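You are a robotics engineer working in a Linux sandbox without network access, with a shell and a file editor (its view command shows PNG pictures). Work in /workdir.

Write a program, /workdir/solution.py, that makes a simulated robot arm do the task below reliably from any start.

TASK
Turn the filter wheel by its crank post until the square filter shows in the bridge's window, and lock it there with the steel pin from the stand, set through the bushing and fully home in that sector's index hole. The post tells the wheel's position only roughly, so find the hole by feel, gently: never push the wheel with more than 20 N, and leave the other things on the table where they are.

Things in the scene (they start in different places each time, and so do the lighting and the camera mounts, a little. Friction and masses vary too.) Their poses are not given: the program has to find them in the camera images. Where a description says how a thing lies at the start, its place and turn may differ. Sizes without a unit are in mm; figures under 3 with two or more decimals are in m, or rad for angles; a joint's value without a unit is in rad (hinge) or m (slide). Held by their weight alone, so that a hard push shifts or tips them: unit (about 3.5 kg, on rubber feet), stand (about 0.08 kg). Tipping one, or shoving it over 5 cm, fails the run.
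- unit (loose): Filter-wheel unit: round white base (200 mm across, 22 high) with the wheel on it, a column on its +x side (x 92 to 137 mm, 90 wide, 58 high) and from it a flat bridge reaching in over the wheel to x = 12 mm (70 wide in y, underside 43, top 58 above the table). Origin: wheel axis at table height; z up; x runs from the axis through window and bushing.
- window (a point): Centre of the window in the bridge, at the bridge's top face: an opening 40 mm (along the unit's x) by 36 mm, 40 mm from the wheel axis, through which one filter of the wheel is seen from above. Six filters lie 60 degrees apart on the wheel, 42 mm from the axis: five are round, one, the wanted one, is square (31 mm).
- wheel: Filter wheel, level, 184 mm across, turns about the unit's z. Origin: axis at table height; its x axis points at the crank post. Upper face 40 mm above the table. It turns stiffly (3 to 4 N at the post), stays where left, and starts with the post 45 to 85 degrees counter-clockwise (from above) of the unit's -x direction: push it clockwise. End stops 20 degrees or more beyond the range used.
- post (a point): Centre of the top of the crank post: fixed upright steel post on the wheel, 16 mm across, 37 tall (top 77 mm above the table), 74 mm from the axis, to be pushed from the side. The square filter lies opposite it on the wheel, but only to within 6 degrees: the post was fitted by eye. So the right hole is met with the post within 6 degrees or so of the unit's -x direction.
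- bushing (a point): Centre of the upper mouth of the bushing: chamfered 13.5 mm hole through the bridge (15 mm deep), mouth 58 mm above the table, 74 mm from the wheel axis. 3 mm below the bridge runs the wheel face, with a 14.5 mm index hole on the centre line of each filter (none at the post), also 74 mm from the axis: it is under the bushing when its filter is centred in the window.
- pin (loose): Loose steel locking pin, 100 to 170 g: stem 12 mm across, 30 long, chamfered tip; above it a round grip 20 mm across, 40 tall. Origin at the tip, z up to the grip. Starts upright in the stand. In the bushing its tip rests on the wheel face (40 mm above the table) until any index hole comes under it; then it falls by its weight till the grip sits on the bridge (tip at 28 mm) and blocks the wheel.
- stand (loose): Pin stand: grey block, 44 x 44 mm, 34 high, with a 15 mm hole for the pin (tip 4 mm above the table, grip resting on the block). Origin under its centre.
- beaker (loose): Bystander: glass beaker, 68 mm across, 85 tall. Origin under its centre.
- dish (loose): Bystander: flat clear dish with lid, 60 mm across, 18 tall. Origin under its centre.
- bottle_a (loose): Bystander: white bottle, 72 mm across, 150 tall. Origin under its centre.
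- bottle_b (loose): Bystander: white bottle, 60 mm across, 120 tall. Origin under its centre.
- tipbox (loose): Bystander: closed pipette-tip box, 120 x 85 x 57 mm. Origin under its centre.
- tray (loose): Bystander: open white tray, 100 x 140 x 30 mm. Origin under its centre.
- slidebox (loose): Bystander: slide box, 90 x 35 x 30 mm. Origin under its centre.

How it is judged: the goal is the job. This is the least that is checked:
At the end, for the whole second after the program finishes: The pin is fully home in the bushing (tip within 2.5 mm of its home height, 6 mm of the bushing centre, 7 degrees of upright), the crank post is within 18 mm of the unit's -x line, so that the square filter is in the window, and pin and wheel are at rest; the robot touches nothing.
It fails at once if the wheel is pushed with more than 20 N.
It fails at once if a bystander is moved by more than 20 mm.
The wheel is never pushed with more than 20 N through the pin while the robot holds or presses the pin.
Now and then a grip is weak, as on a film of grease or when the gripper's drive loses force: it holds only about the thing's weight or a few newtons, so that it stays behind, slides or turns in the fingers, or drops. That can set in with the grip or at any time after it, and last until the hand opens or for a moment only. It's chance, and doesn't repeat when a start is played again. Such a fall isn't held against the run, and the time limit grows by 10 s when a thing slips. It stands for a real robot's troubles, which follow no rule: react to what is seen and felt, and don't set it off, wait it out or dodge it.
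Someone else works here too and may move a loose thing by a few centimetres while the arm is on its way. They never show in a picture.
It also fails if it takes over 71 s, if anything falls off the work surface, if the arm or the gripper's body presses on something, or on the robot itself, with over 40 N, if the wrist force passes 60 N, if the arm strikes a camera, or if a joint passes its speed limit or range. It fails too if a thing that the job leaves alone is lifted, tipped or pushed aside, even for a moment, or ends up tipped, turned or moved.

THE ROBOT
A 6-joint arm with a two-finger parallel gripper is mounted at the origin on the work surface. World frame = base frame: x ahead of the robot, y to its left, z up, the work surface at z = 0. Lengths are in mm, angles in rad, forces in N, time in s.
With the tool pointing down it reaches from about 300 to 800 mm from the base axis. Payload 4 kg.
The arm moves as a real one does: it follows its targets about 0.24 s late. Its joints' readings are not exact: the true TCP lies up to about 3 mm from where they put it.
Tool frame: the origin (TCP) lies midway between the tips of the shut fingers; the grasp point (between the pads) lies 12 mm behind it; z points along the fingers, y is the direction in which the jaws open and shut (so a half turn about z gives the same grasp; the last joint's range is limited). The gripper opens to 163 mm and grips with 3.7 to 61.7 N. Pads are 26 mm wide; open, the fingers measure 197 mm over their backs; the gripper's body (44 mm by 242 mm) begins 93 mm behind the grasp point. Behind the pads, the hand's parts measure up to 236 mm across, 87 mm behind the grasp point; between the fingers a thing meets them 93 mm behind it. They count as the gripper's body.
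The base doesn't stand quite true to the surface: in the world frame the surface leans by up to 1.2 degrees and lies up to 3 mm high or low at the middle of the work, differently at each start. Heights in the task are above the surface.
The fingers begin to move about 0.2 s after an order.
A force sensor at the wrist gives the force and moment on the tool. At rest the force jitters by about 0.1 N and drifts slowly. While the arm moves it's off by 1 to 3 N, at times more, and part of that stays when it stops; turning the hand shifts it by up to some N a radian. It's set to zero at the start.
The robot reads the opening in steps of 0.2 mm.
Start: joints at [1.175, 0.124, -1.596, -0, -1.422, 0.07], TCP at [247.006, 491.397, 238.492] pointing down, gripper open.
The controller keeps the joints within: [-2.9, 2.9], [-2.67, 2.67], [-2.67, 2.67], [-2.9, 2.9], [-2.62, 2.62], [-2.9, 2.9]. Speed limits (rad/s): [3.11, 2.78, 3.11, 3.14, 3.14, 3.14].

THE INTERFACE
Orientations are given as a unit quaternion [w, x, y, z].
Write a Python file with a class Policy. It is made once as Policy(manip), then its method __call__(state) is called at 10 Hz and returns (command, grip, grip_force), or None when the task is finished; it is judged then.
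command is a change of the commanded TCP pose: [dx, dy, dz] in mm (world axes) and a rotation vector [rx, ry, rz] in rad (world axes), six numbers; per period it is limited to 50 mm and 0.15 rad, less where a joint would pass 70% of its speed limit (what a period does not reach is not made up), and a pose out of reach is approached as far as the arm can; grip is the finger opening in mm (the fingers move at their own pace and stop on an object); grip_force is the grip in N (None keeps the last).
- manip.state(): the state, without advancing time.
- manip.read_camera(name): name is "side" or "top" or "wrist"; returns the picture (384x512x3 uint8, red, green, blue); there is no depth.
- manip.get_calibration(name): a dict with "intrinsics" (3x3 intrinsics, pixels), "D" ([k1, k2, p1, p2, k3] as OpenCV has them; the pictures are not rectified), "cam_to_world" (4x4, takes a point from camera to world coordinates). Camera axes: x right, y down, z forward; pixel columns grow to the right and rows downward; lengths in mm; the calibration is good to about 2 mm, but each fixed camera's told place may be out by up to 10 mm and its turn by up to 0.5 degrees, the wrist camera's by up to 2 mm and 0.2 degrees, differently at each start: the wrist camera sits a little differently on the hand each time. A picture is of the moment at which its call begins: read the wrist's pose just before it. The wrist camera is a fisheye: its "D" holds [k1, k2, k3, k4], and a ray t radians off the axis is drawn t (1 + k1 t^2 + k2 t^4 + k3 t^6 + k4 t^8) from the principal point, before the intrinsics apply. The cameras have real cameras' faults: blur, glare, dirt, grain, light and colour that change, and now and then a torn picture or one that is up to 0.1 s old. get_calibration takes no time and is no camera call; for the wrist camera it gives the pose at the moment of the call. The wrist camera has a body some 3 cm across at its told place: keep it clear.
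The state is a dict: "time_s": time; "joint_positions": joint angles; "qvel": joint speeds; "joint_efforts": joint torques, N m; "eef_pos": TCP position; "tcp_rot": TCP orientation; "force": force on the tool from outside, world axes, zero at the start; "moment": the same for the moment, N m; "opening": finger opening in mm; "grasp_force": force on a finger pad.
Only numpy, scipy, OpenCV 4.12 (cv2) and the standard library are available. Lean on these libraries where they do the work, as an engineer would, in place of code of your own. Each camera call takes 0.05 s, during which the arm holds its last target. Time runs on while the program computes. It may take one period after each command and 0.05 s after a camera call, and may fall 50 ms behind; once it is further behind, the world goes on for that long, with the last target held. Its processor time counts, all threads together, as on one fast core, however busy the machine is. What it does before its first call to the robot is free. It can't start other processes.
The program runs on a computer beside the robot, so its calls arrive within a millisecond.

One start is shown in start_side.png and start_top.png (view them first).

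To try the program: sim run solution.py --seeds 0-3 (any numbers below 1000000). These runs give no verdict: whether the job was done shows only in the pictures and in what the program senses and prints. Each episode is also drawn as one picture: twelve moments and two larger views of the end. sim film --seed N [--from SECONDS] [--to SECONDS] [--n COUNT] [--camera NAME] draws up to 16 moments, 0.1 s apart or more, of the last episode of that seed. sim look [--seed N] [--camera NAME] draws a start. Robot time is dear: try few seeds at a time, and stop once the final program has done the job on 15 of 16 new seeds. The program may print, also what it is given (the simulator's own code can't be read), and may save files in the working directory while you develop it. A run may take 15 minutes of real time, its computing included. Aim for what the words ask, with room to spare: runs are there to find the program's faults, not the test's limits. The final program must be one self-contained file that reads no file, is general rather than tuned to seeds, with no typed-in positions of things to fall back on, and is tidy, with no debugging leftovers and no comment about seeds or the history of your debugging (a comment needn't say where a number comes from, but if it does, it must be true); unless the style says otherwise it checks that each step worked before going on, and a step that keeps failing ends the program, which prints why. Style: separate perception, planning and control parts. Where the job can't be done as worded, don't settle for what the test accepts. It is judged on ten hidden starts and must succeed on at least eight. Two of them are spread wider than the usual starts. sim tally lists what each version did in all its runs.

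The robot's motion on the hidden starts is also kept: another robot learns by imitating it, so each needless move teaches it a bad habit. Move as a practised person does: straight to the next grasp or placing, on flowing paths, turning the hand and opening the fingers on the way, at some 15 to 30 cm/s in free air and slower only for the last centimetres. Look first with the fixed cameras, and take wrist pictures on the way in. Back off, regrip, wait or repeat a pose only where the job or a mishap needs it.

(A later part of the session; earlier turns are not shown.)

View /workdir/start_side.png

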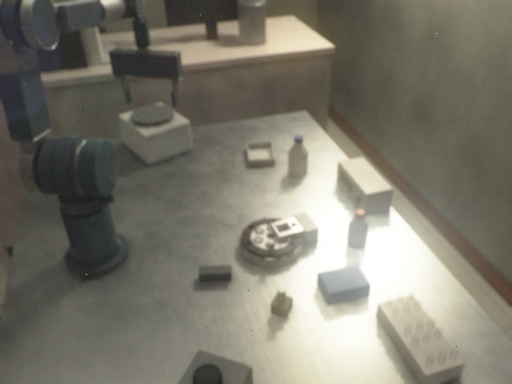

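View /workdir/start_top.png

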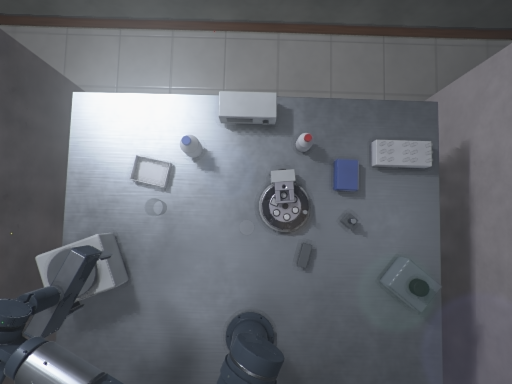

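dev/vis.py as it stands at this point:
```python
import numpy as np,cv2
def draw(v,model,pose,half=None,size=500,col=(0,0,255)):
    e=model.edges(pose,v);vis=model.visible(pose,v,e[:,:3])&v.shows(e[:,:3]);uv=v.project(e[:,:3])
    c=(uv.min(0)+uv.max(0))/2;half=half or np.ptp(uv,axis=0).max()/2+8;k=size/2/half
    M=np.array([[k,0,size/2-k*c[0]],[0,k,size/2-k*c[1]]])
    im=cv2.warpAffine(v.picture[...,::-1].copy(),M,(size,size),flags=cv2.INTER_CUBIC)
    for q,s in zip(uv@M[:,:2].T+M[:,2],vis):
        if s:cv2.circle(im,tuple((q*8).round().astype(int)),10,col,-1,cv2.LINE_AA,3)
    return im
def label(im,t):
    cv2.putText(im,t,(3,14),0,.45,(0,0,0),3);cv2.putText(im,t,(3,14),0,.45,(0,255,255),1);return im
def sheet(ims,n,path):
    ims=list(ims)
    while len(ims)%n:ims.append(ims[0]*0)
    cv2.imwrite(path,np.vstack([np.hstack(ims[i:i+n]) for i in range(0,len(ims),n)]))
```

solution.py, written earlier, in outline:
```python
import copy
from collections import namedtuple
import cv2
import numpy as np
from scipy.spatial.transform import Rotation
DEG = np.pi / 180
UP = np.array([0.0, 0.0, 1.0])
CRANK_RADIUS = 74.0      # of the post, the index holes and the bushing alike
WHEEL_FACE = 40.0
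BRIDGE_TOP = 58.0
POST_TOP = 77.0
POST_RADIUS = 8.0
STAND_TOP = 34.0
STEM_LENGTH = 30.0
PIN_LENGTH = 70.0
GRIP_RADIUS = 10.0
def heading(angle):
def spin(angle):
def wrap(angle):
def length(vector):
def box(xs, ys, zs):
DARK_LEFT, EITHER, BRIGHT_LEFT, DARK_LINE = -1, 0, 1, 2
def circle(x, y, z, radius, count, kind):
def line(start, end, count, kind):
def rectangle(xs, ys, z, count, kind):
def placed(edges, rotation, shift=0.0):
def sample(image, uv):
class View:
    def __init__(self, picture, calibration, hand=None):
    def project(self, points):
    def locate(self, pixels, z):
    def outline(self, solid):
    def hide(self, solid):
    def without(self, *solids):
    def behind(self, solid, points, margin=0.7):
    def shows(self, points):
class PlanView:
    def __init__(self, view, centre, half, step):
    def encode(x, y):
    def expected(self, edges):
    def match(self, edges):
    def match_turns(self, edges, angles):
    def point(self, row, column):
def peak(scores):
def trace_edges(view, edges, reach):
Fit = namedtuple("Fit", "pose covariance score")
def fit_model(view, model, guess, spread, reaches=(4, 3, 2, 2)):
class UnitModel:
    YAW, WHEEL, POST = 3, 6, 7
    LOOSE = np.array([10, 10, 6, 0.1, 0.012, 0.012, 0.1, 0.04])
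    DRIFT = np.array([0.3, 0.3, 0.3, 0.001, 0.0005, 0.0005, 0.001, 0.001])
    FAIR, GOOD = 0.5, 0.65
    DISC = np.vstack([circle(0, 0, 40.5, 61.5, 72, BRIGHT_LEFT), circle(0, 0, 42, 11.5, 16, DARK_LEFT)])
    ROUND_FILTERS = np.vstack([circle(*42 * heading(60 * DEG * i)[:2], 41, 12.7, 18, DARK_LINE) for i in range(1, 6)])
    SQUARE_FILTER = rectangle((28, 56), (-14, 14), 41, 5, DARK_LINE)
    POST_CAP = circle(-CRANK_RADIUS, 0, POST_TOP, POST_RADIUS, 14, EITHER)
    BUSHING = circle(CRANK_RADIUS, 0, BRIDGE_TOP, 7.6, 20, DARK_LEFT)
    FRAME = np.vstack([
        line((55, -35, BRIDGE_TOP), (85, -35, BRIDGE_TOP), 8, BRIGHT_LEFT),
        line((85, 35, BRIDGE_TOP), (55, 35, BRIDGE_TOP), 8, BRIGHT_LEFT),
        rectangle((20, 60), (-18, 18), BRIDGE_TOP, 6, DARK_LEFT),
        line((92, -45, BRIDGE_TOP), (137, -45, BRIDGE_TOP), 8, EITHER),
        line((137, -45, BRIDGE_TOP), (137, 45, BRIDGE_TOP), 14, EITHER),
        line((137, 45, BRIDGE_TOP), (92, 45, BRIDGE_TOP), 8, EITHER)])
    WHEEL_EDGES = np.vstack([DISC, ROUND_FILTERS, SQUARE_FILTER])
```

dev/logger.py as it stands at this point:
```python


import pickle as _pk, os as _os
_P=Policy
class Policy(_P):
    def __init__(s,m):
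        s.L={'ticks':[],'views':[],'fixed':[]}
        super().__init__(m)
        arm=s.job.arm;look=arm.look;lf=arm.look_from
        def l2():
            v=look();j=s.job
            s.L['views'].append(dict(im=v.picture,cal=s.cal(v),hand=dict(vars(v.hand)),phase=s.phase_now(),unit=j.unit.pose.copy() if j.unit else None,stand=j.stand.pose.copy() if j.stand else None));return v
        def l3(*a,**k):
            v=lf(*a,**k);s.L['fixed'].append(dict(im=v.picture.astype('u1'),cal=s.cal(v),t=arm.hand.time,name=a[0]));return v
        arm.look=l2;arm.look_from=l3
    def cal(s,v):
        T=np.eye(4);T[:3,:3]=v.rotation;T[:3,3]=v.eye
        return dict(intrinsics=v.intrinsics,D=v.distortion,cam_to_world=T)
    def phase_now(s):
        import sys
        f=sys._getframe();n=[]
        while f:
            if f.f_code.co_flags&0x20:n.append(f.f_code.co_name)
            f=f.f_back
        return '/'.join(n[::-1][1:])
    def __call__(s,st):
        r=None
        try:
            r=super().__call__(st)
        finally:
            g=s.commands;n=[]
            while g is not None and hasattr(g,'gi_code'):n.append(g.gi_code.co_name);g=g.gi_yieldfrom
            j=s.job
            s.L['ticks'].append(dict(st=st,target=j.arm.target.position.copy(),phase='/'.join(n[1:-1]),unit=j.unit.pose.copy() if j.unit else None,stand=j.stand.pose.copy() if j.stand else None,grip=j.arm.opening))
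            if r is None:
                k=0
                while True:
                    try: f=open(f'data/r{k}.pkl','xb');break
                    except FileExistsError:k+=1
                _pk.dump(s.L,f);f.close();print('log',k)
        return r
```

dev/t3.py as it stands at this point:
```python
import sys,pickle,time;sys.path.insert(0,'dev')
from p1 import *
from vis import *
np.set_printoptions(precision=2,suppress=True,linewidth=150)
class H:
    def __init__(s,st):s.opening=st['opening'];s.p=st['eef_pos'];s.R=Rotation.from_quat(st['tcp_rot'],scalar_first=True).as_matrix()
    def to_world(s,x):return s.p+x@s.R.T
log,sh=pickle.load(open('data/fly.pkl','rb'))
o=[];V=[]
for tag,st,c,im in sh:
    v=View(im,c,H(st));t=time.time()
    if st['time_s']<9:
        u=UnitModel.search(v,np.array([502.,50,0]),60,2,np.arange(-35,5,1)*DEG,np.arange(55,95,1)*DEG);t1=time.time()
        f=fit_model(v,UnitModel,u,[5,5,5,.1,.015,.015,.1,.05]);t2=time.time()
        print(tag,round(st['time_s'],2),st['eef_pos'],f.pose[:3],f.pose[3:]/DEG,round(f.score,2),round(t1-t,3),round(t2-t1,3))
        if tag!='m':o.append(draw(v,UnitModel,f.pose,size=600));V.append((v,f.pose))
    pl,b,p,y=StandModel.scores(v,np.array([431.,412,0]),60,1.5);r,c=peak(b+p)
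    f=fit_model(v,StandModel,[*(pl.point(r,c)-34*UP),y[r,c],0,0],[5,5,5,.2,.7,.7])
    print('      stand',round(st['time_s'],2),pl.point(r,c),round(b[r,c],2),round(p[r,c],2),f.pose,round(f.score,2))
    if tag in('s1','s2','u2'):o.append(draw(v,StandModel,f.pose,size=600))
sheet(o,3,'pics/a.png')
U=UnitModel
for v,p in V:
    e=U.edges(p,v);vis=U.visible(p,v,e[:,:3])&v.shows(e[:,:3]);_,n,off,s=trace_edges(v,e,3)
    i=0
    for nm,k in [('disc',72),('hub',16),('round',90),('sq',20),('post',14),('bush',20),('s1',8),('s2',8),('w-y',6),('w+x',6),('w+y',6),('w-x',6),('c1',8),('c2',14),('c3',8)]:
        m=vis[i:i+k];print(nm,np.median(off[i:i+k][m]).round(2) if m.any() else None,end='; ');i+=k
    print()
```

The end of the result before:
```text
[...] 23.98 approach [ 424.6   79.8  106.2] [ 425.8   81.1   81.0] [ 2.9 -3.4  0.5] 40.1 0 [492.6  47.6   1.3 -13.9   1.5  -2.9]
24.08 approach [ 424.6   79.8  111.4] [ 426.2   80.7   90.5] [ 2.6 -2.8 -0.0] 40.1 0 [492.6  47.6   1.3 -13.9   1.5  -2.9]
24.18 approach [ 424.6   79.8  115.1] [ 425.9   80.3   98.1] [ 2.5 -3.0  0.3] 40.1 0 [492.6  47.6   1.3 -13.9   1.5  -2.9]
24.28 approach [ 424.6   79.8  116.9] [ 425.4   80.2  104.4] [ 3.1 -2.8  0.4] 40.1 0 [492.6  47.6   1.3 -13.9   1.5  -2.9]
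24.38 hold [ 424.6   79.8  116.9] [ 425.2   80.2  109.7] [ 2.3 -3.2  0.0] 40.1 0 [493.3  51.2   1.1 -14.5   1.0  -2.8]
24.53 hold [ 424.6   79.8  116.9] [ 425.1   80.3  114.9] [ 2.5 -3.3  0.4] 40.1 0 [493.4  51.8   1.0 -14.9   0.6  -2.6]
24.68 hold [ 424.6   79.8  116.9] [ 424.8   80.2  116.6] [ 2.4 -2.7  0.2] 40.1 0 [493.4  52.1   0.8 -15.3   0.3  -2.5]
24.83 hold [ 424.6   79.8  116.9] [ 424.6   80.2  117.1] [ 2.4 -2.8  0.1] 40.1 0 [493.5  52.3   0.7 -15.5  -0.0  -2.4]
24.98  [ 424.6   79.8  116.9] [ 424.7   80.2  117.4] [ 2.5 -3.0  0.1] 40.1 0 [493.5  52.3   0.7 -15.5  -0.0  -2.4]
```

```bash
cd /workdir; cat > dev/common.py <<'E'
import sys,pickle,time;sys.path.insert(0,'dev');sys.path.insert(0,'.')
from solution import *
from vis import *
np.set_printoptions(precision=2,suppress=True,linewidth=190)
def load(k):
    L=pickle.load(open(f'data/r{k}.pkl','rb'));V=[]
    for d in L['views']:
        h=Hand.__new__(Hand);h.__dict__.update(d['hand']);v=View(d['im'],d['cal'],h);v.d=d;v.t=h.time;v.phase=d['phase'];V.append(v)
    return L,V
def at(V,t):return min(V,key=lambda v:abs(v.t-t))
def crop(v,x0,y0,w,h,k):
    return label(cv2.resize(v.picture[y0:y0+h,x0:x0+w,::-1],None,fx=k,fy=k,interpolation=cv2.INTER_CUBIC),f'{v.t:.2f}')
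E
python3 -c "
exec(open('dev/common.py').read())
L,V=load(0)
o=[draw(v,UnitModel,v.d['unit'],size=600) for v in [at(V,t) for t in (2.08,2.9,3.5,6.2,17.9,24.8)]]
sheet(o,3,'pics/a.png')
sheet([crop(at(V,t),216,165,80,80,6) for t in (8.5,8.8,9.1,9.6,10.3,11.1,11.7,12.5,12.9,13.2,15.3,15.9)],4,'pics/b.png')
sheet([crop(at(V,t),216,65,80,80,6) for t in (17.9,18.8,19.1,19.4,19.7,20,20.5,22)],4,'pics/c.png')
"
```

View /workdir/pics/a.png

View /workdir/pics/b.png

View /workdir/pics/c.png

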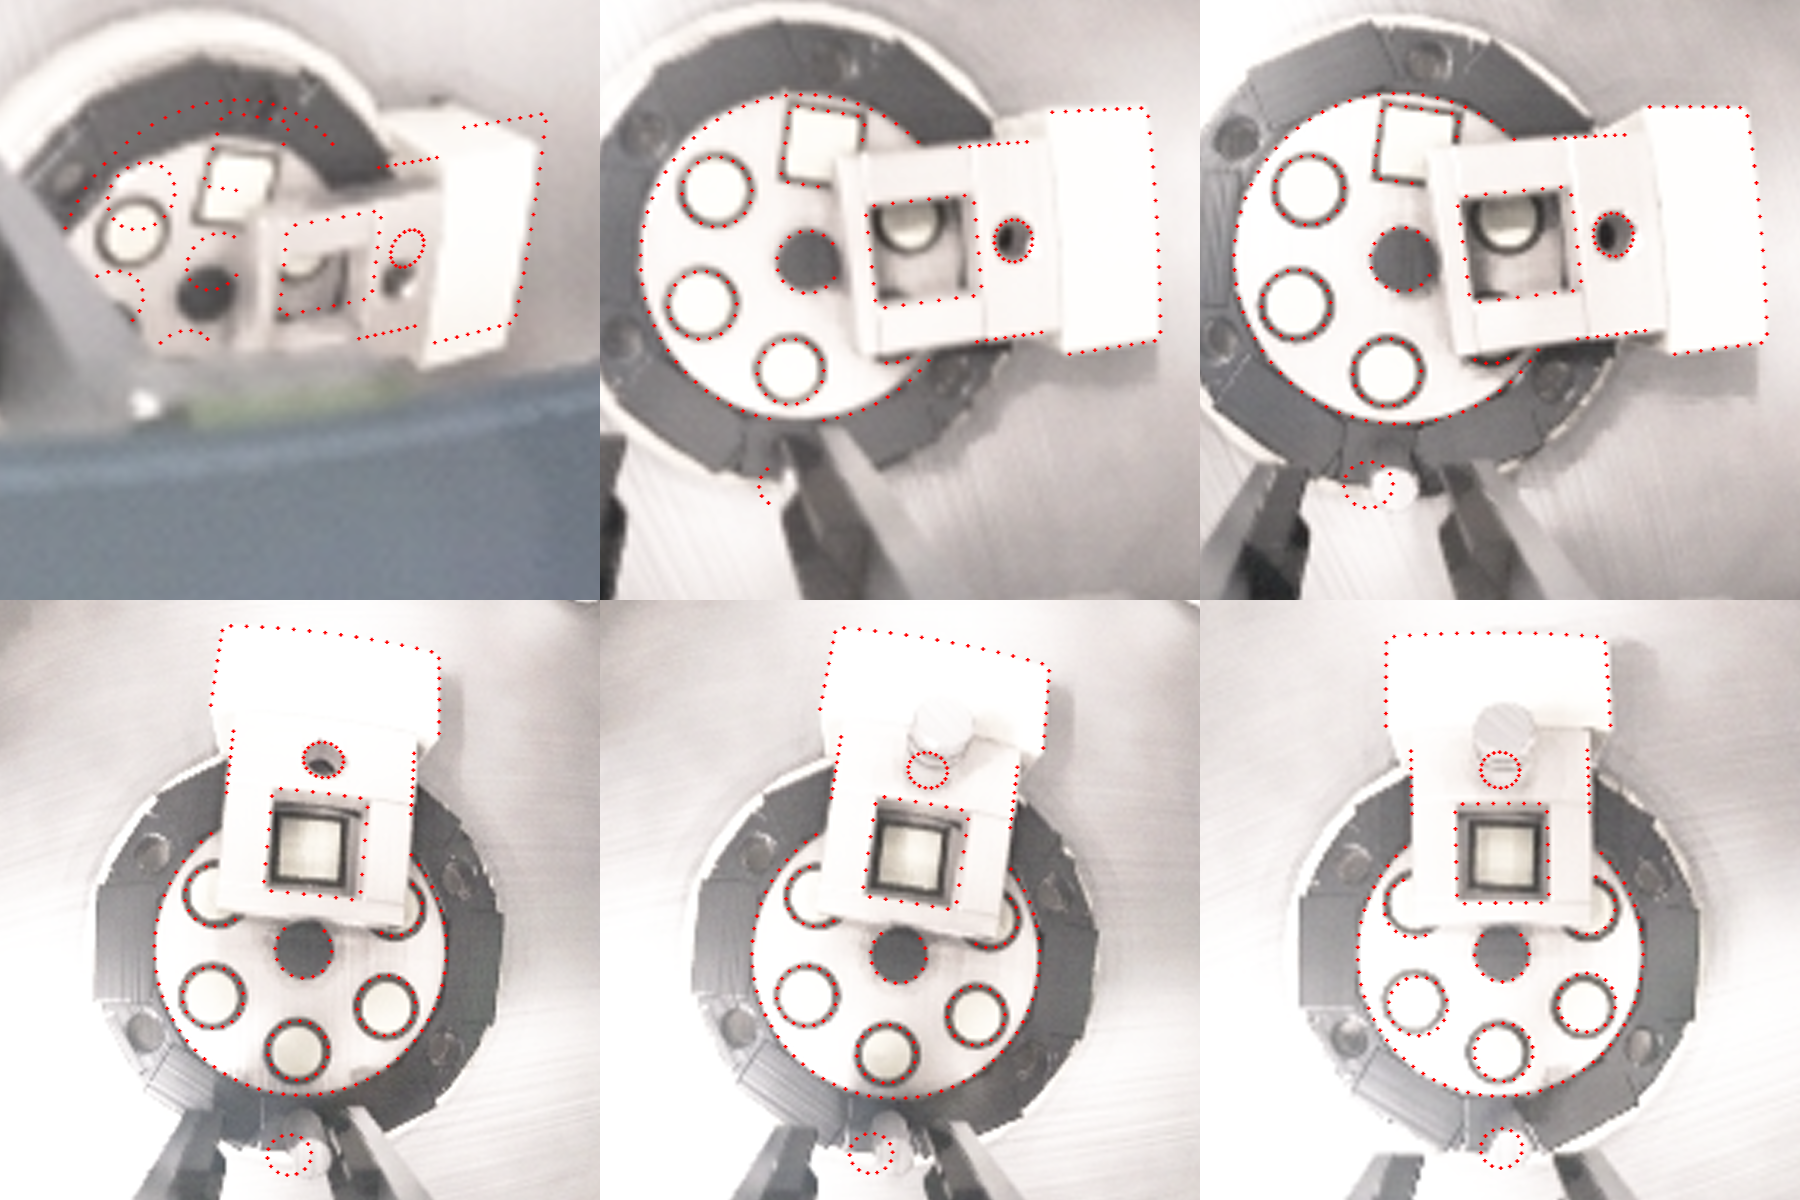

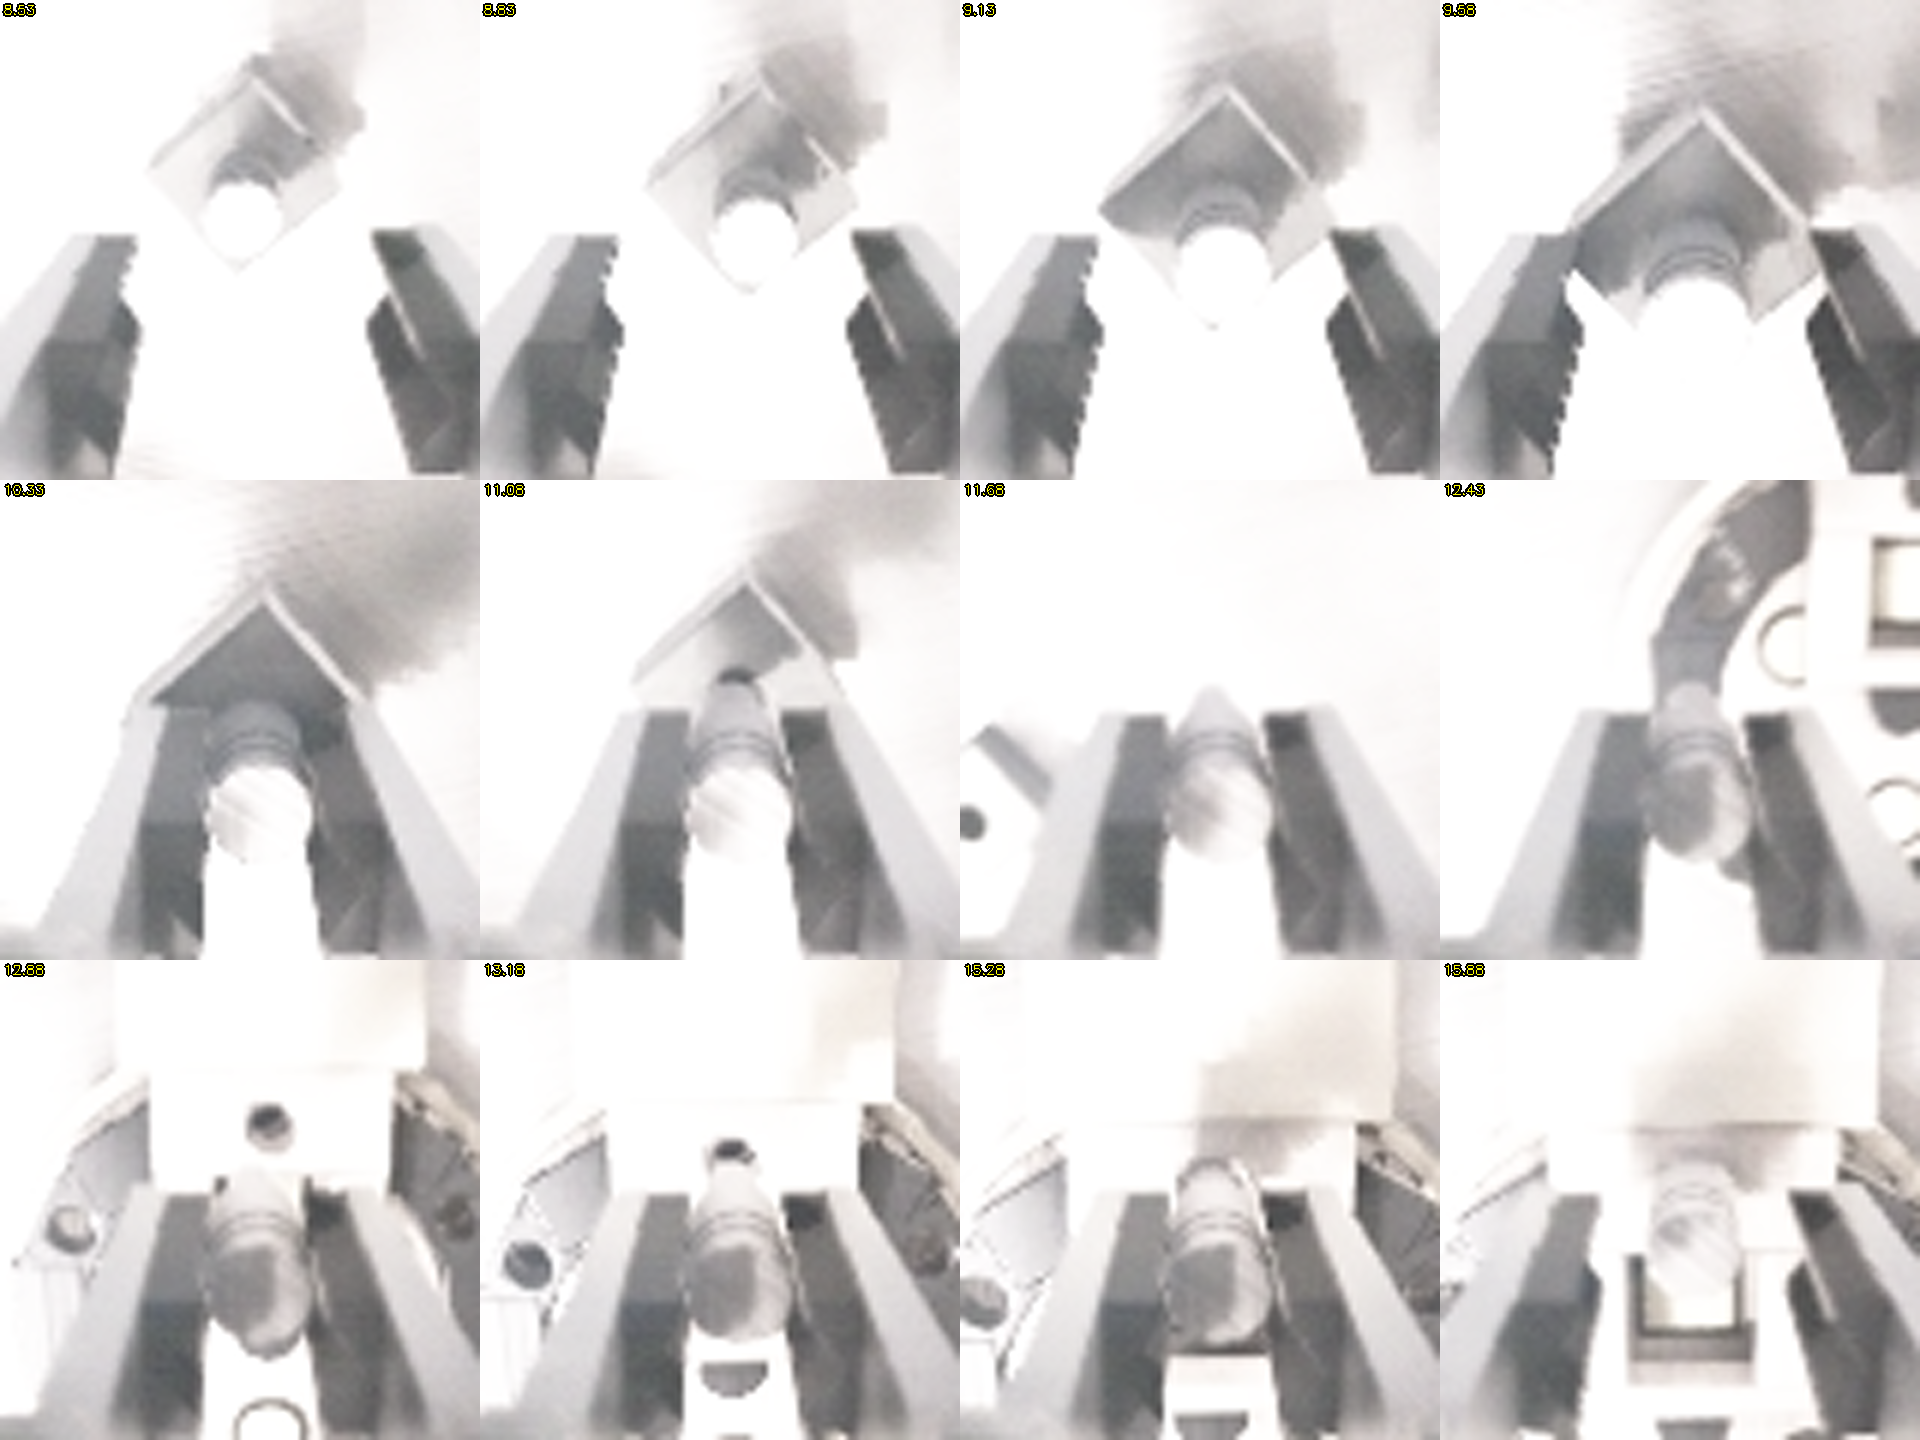

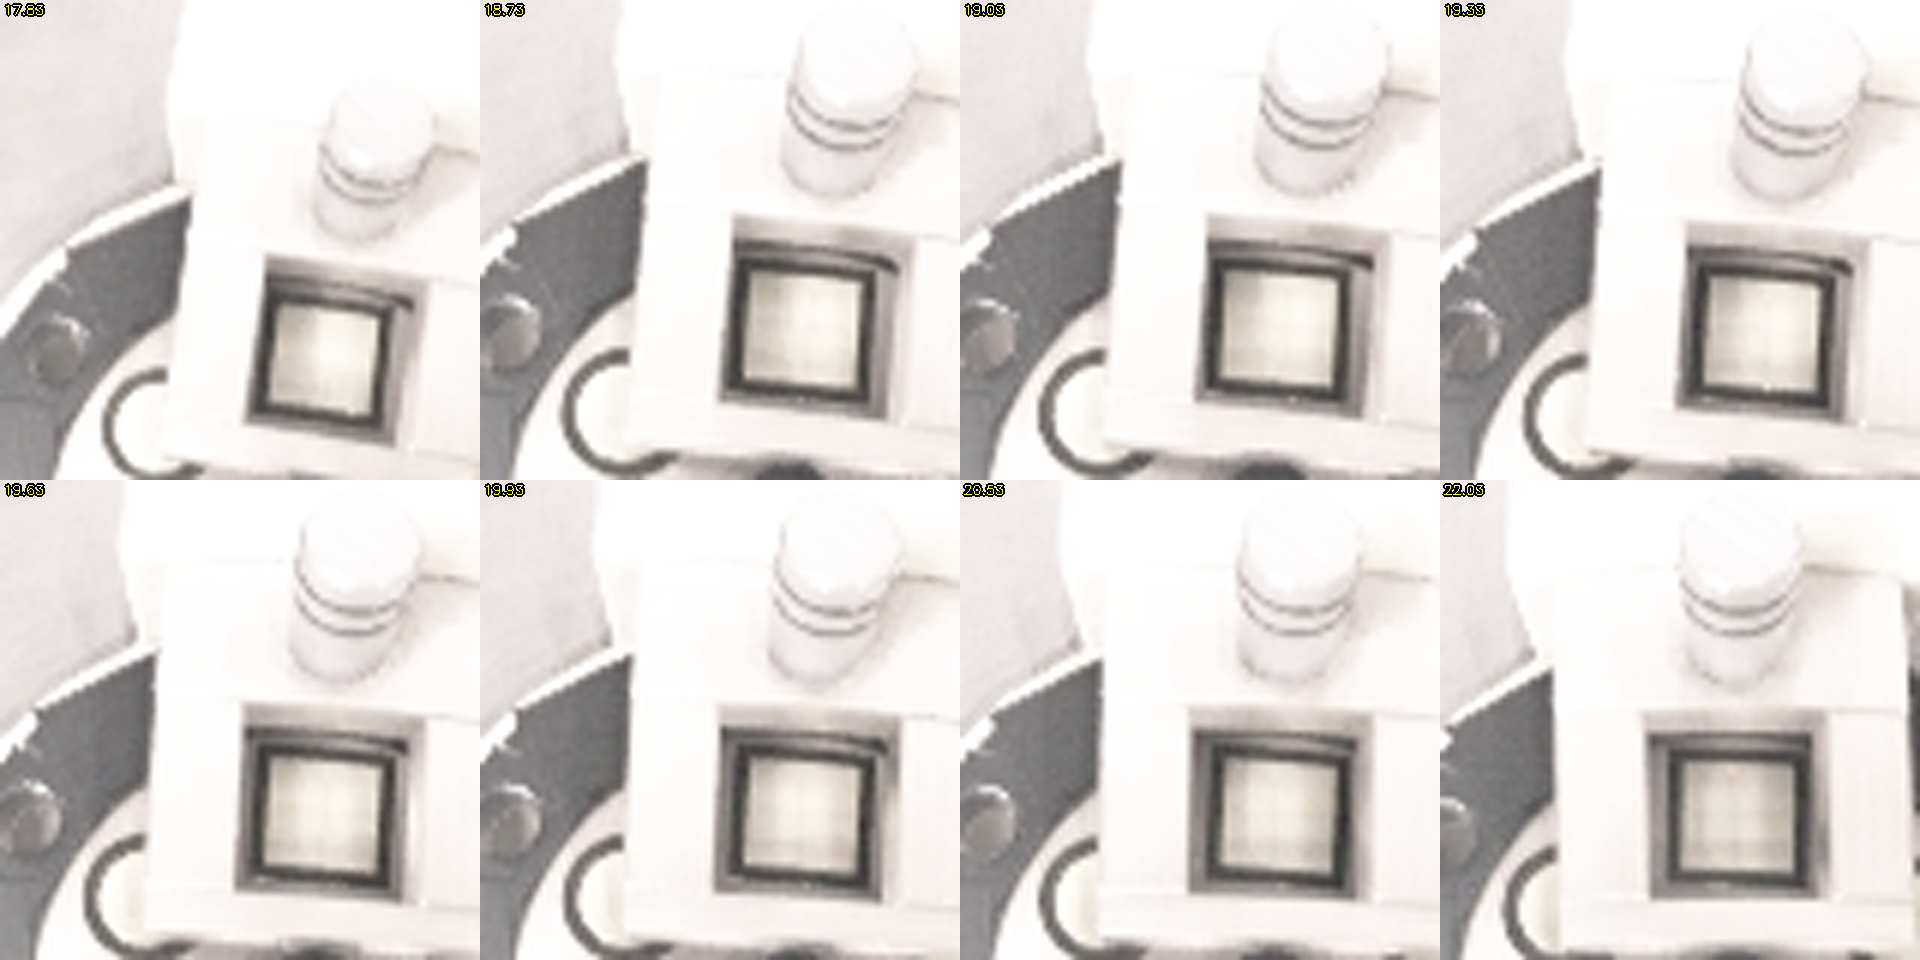

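```bash
cd /workdir; python3 -c "
exec(open('dev/common.py').read())
L,V=load(0)
print([(round(t['st']['time_s'],2),round(t['st']['grasp_force'],2)) for t in L['ticks'] if 18.5<t['st']['time_s']<21.2 or 3.9<t['st']['time_s']<5.2])
def prof(v,tip):
    R=frame_about(UP,v.eye-tip);z=np.arange(20,80,.5);a=np.linspace(-.6,.6,9)
    P=np.stack(np.broadcast_arrays(10*np.cos(a)[None],10*np.sin(a)[None],z[:,None]),-1)@R.T+tip
    return z,sample(v.grey,v.project(P)).mean(1)
from scipy.signal import find_peaks
for t in (17.4,17.9,18.8,19.4,20,24.9):
    v=at(V,t);f=fit_model(v,UnitModel,v.d['unit'],UnitModel.LOOSE);z,p=prof(v,UnitModel.point(f.pose,[74,0,28]));print(t,f.pose[:3],z[find_peaks(-p,prominence=4)[0]])
for t in (6.0,7.4,7.6,7.8,8.5,9.1,9.6):
    v=at(V,t);f=fit_model(v,StandModel,[419,406,0,.5,0,0],StandModel.LOOSE);z,p=prof(v,StandModel.tip(f.pose));print(t,f.pose,z[find_peaks(-p,prominence=4)[0]])
sheet([draw(v,StandModel,fit_model(v,StandModel,v.d['stand'],StandModel.LOOSE).pose,size=450) for v in [at(V,t) for t in (7.5,7.8,8.1,8.4,8.7,9.0,9.3,9.6)]],4,'pics/a.png')
"
```

View /workdir/pics/a.png

```text
[(3.93, 0.0), (4.03, 0.0), (4.13, 1.87), (4.23, 1.91), (4.33, 1.95), (4.43, 1.96), (4.53, 1.97), (4.63, 1.97), (4.73, 1.95), (4.83, 1.95), (4.93, 1.95), (5.03, 1.94), (5.13, 1.93), (18.58, 0.0), (18.73, 0.0), (18.88, 0.0), (19.03, 1.65), (19.18, 1.61), (19.33, 1.6), (19.48, 1.6), (19.63, 1.71), (19.78, 1.76), (19.93, 1.77), (20.08, 1.75), (20.23, 2.35), (20.38, 2.99), (20.53, 3.68), (20.68, 4.48), (20.83, 4.49), (20.98, 4.06), (21.13, 3.91)]
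17.4 [492.34  47.85   0.19] [37.5 57.5]
17.9 [492.49  47.68   0.47] [36.5 57.  65. ]
18.8 [492.6   47.58   0.55] [35.5 56.5 64. ]
19.4 [492.62  47.67   0.68] [35.5 56.  64.5]
20 [492.64  47.66   0.73] [35. 56. 65.]
24.9 [493.57  52.6    0.42] [35.5 58.5 66. ]
6.0 [419.81 406.17  -1.49   0.57  -0.03  -0.02] [42.5 64.  71.5]
7.4 [417.97 412.2    1.02   0.5    0.07  -0.02] [31.  54.5 63.5]
7.6 [417.71 412.28  -2.89   0.51   0.12  -0.02] [35.  55.5 64.5]
7.8 [418.01 411.17  -3.61   0.52   0.07  -0.02] [37.]
8.5 [418.38 405.87  -0.46   0.48   0.11   0.11] [53.]
9.1 [419.26 405.82   0.93   0.48  -0.04  -0.03] [55.]
9.6 [419.77 405.87   3.3    0.49   0.04   0.02] [29.  54.5 61.5]
```

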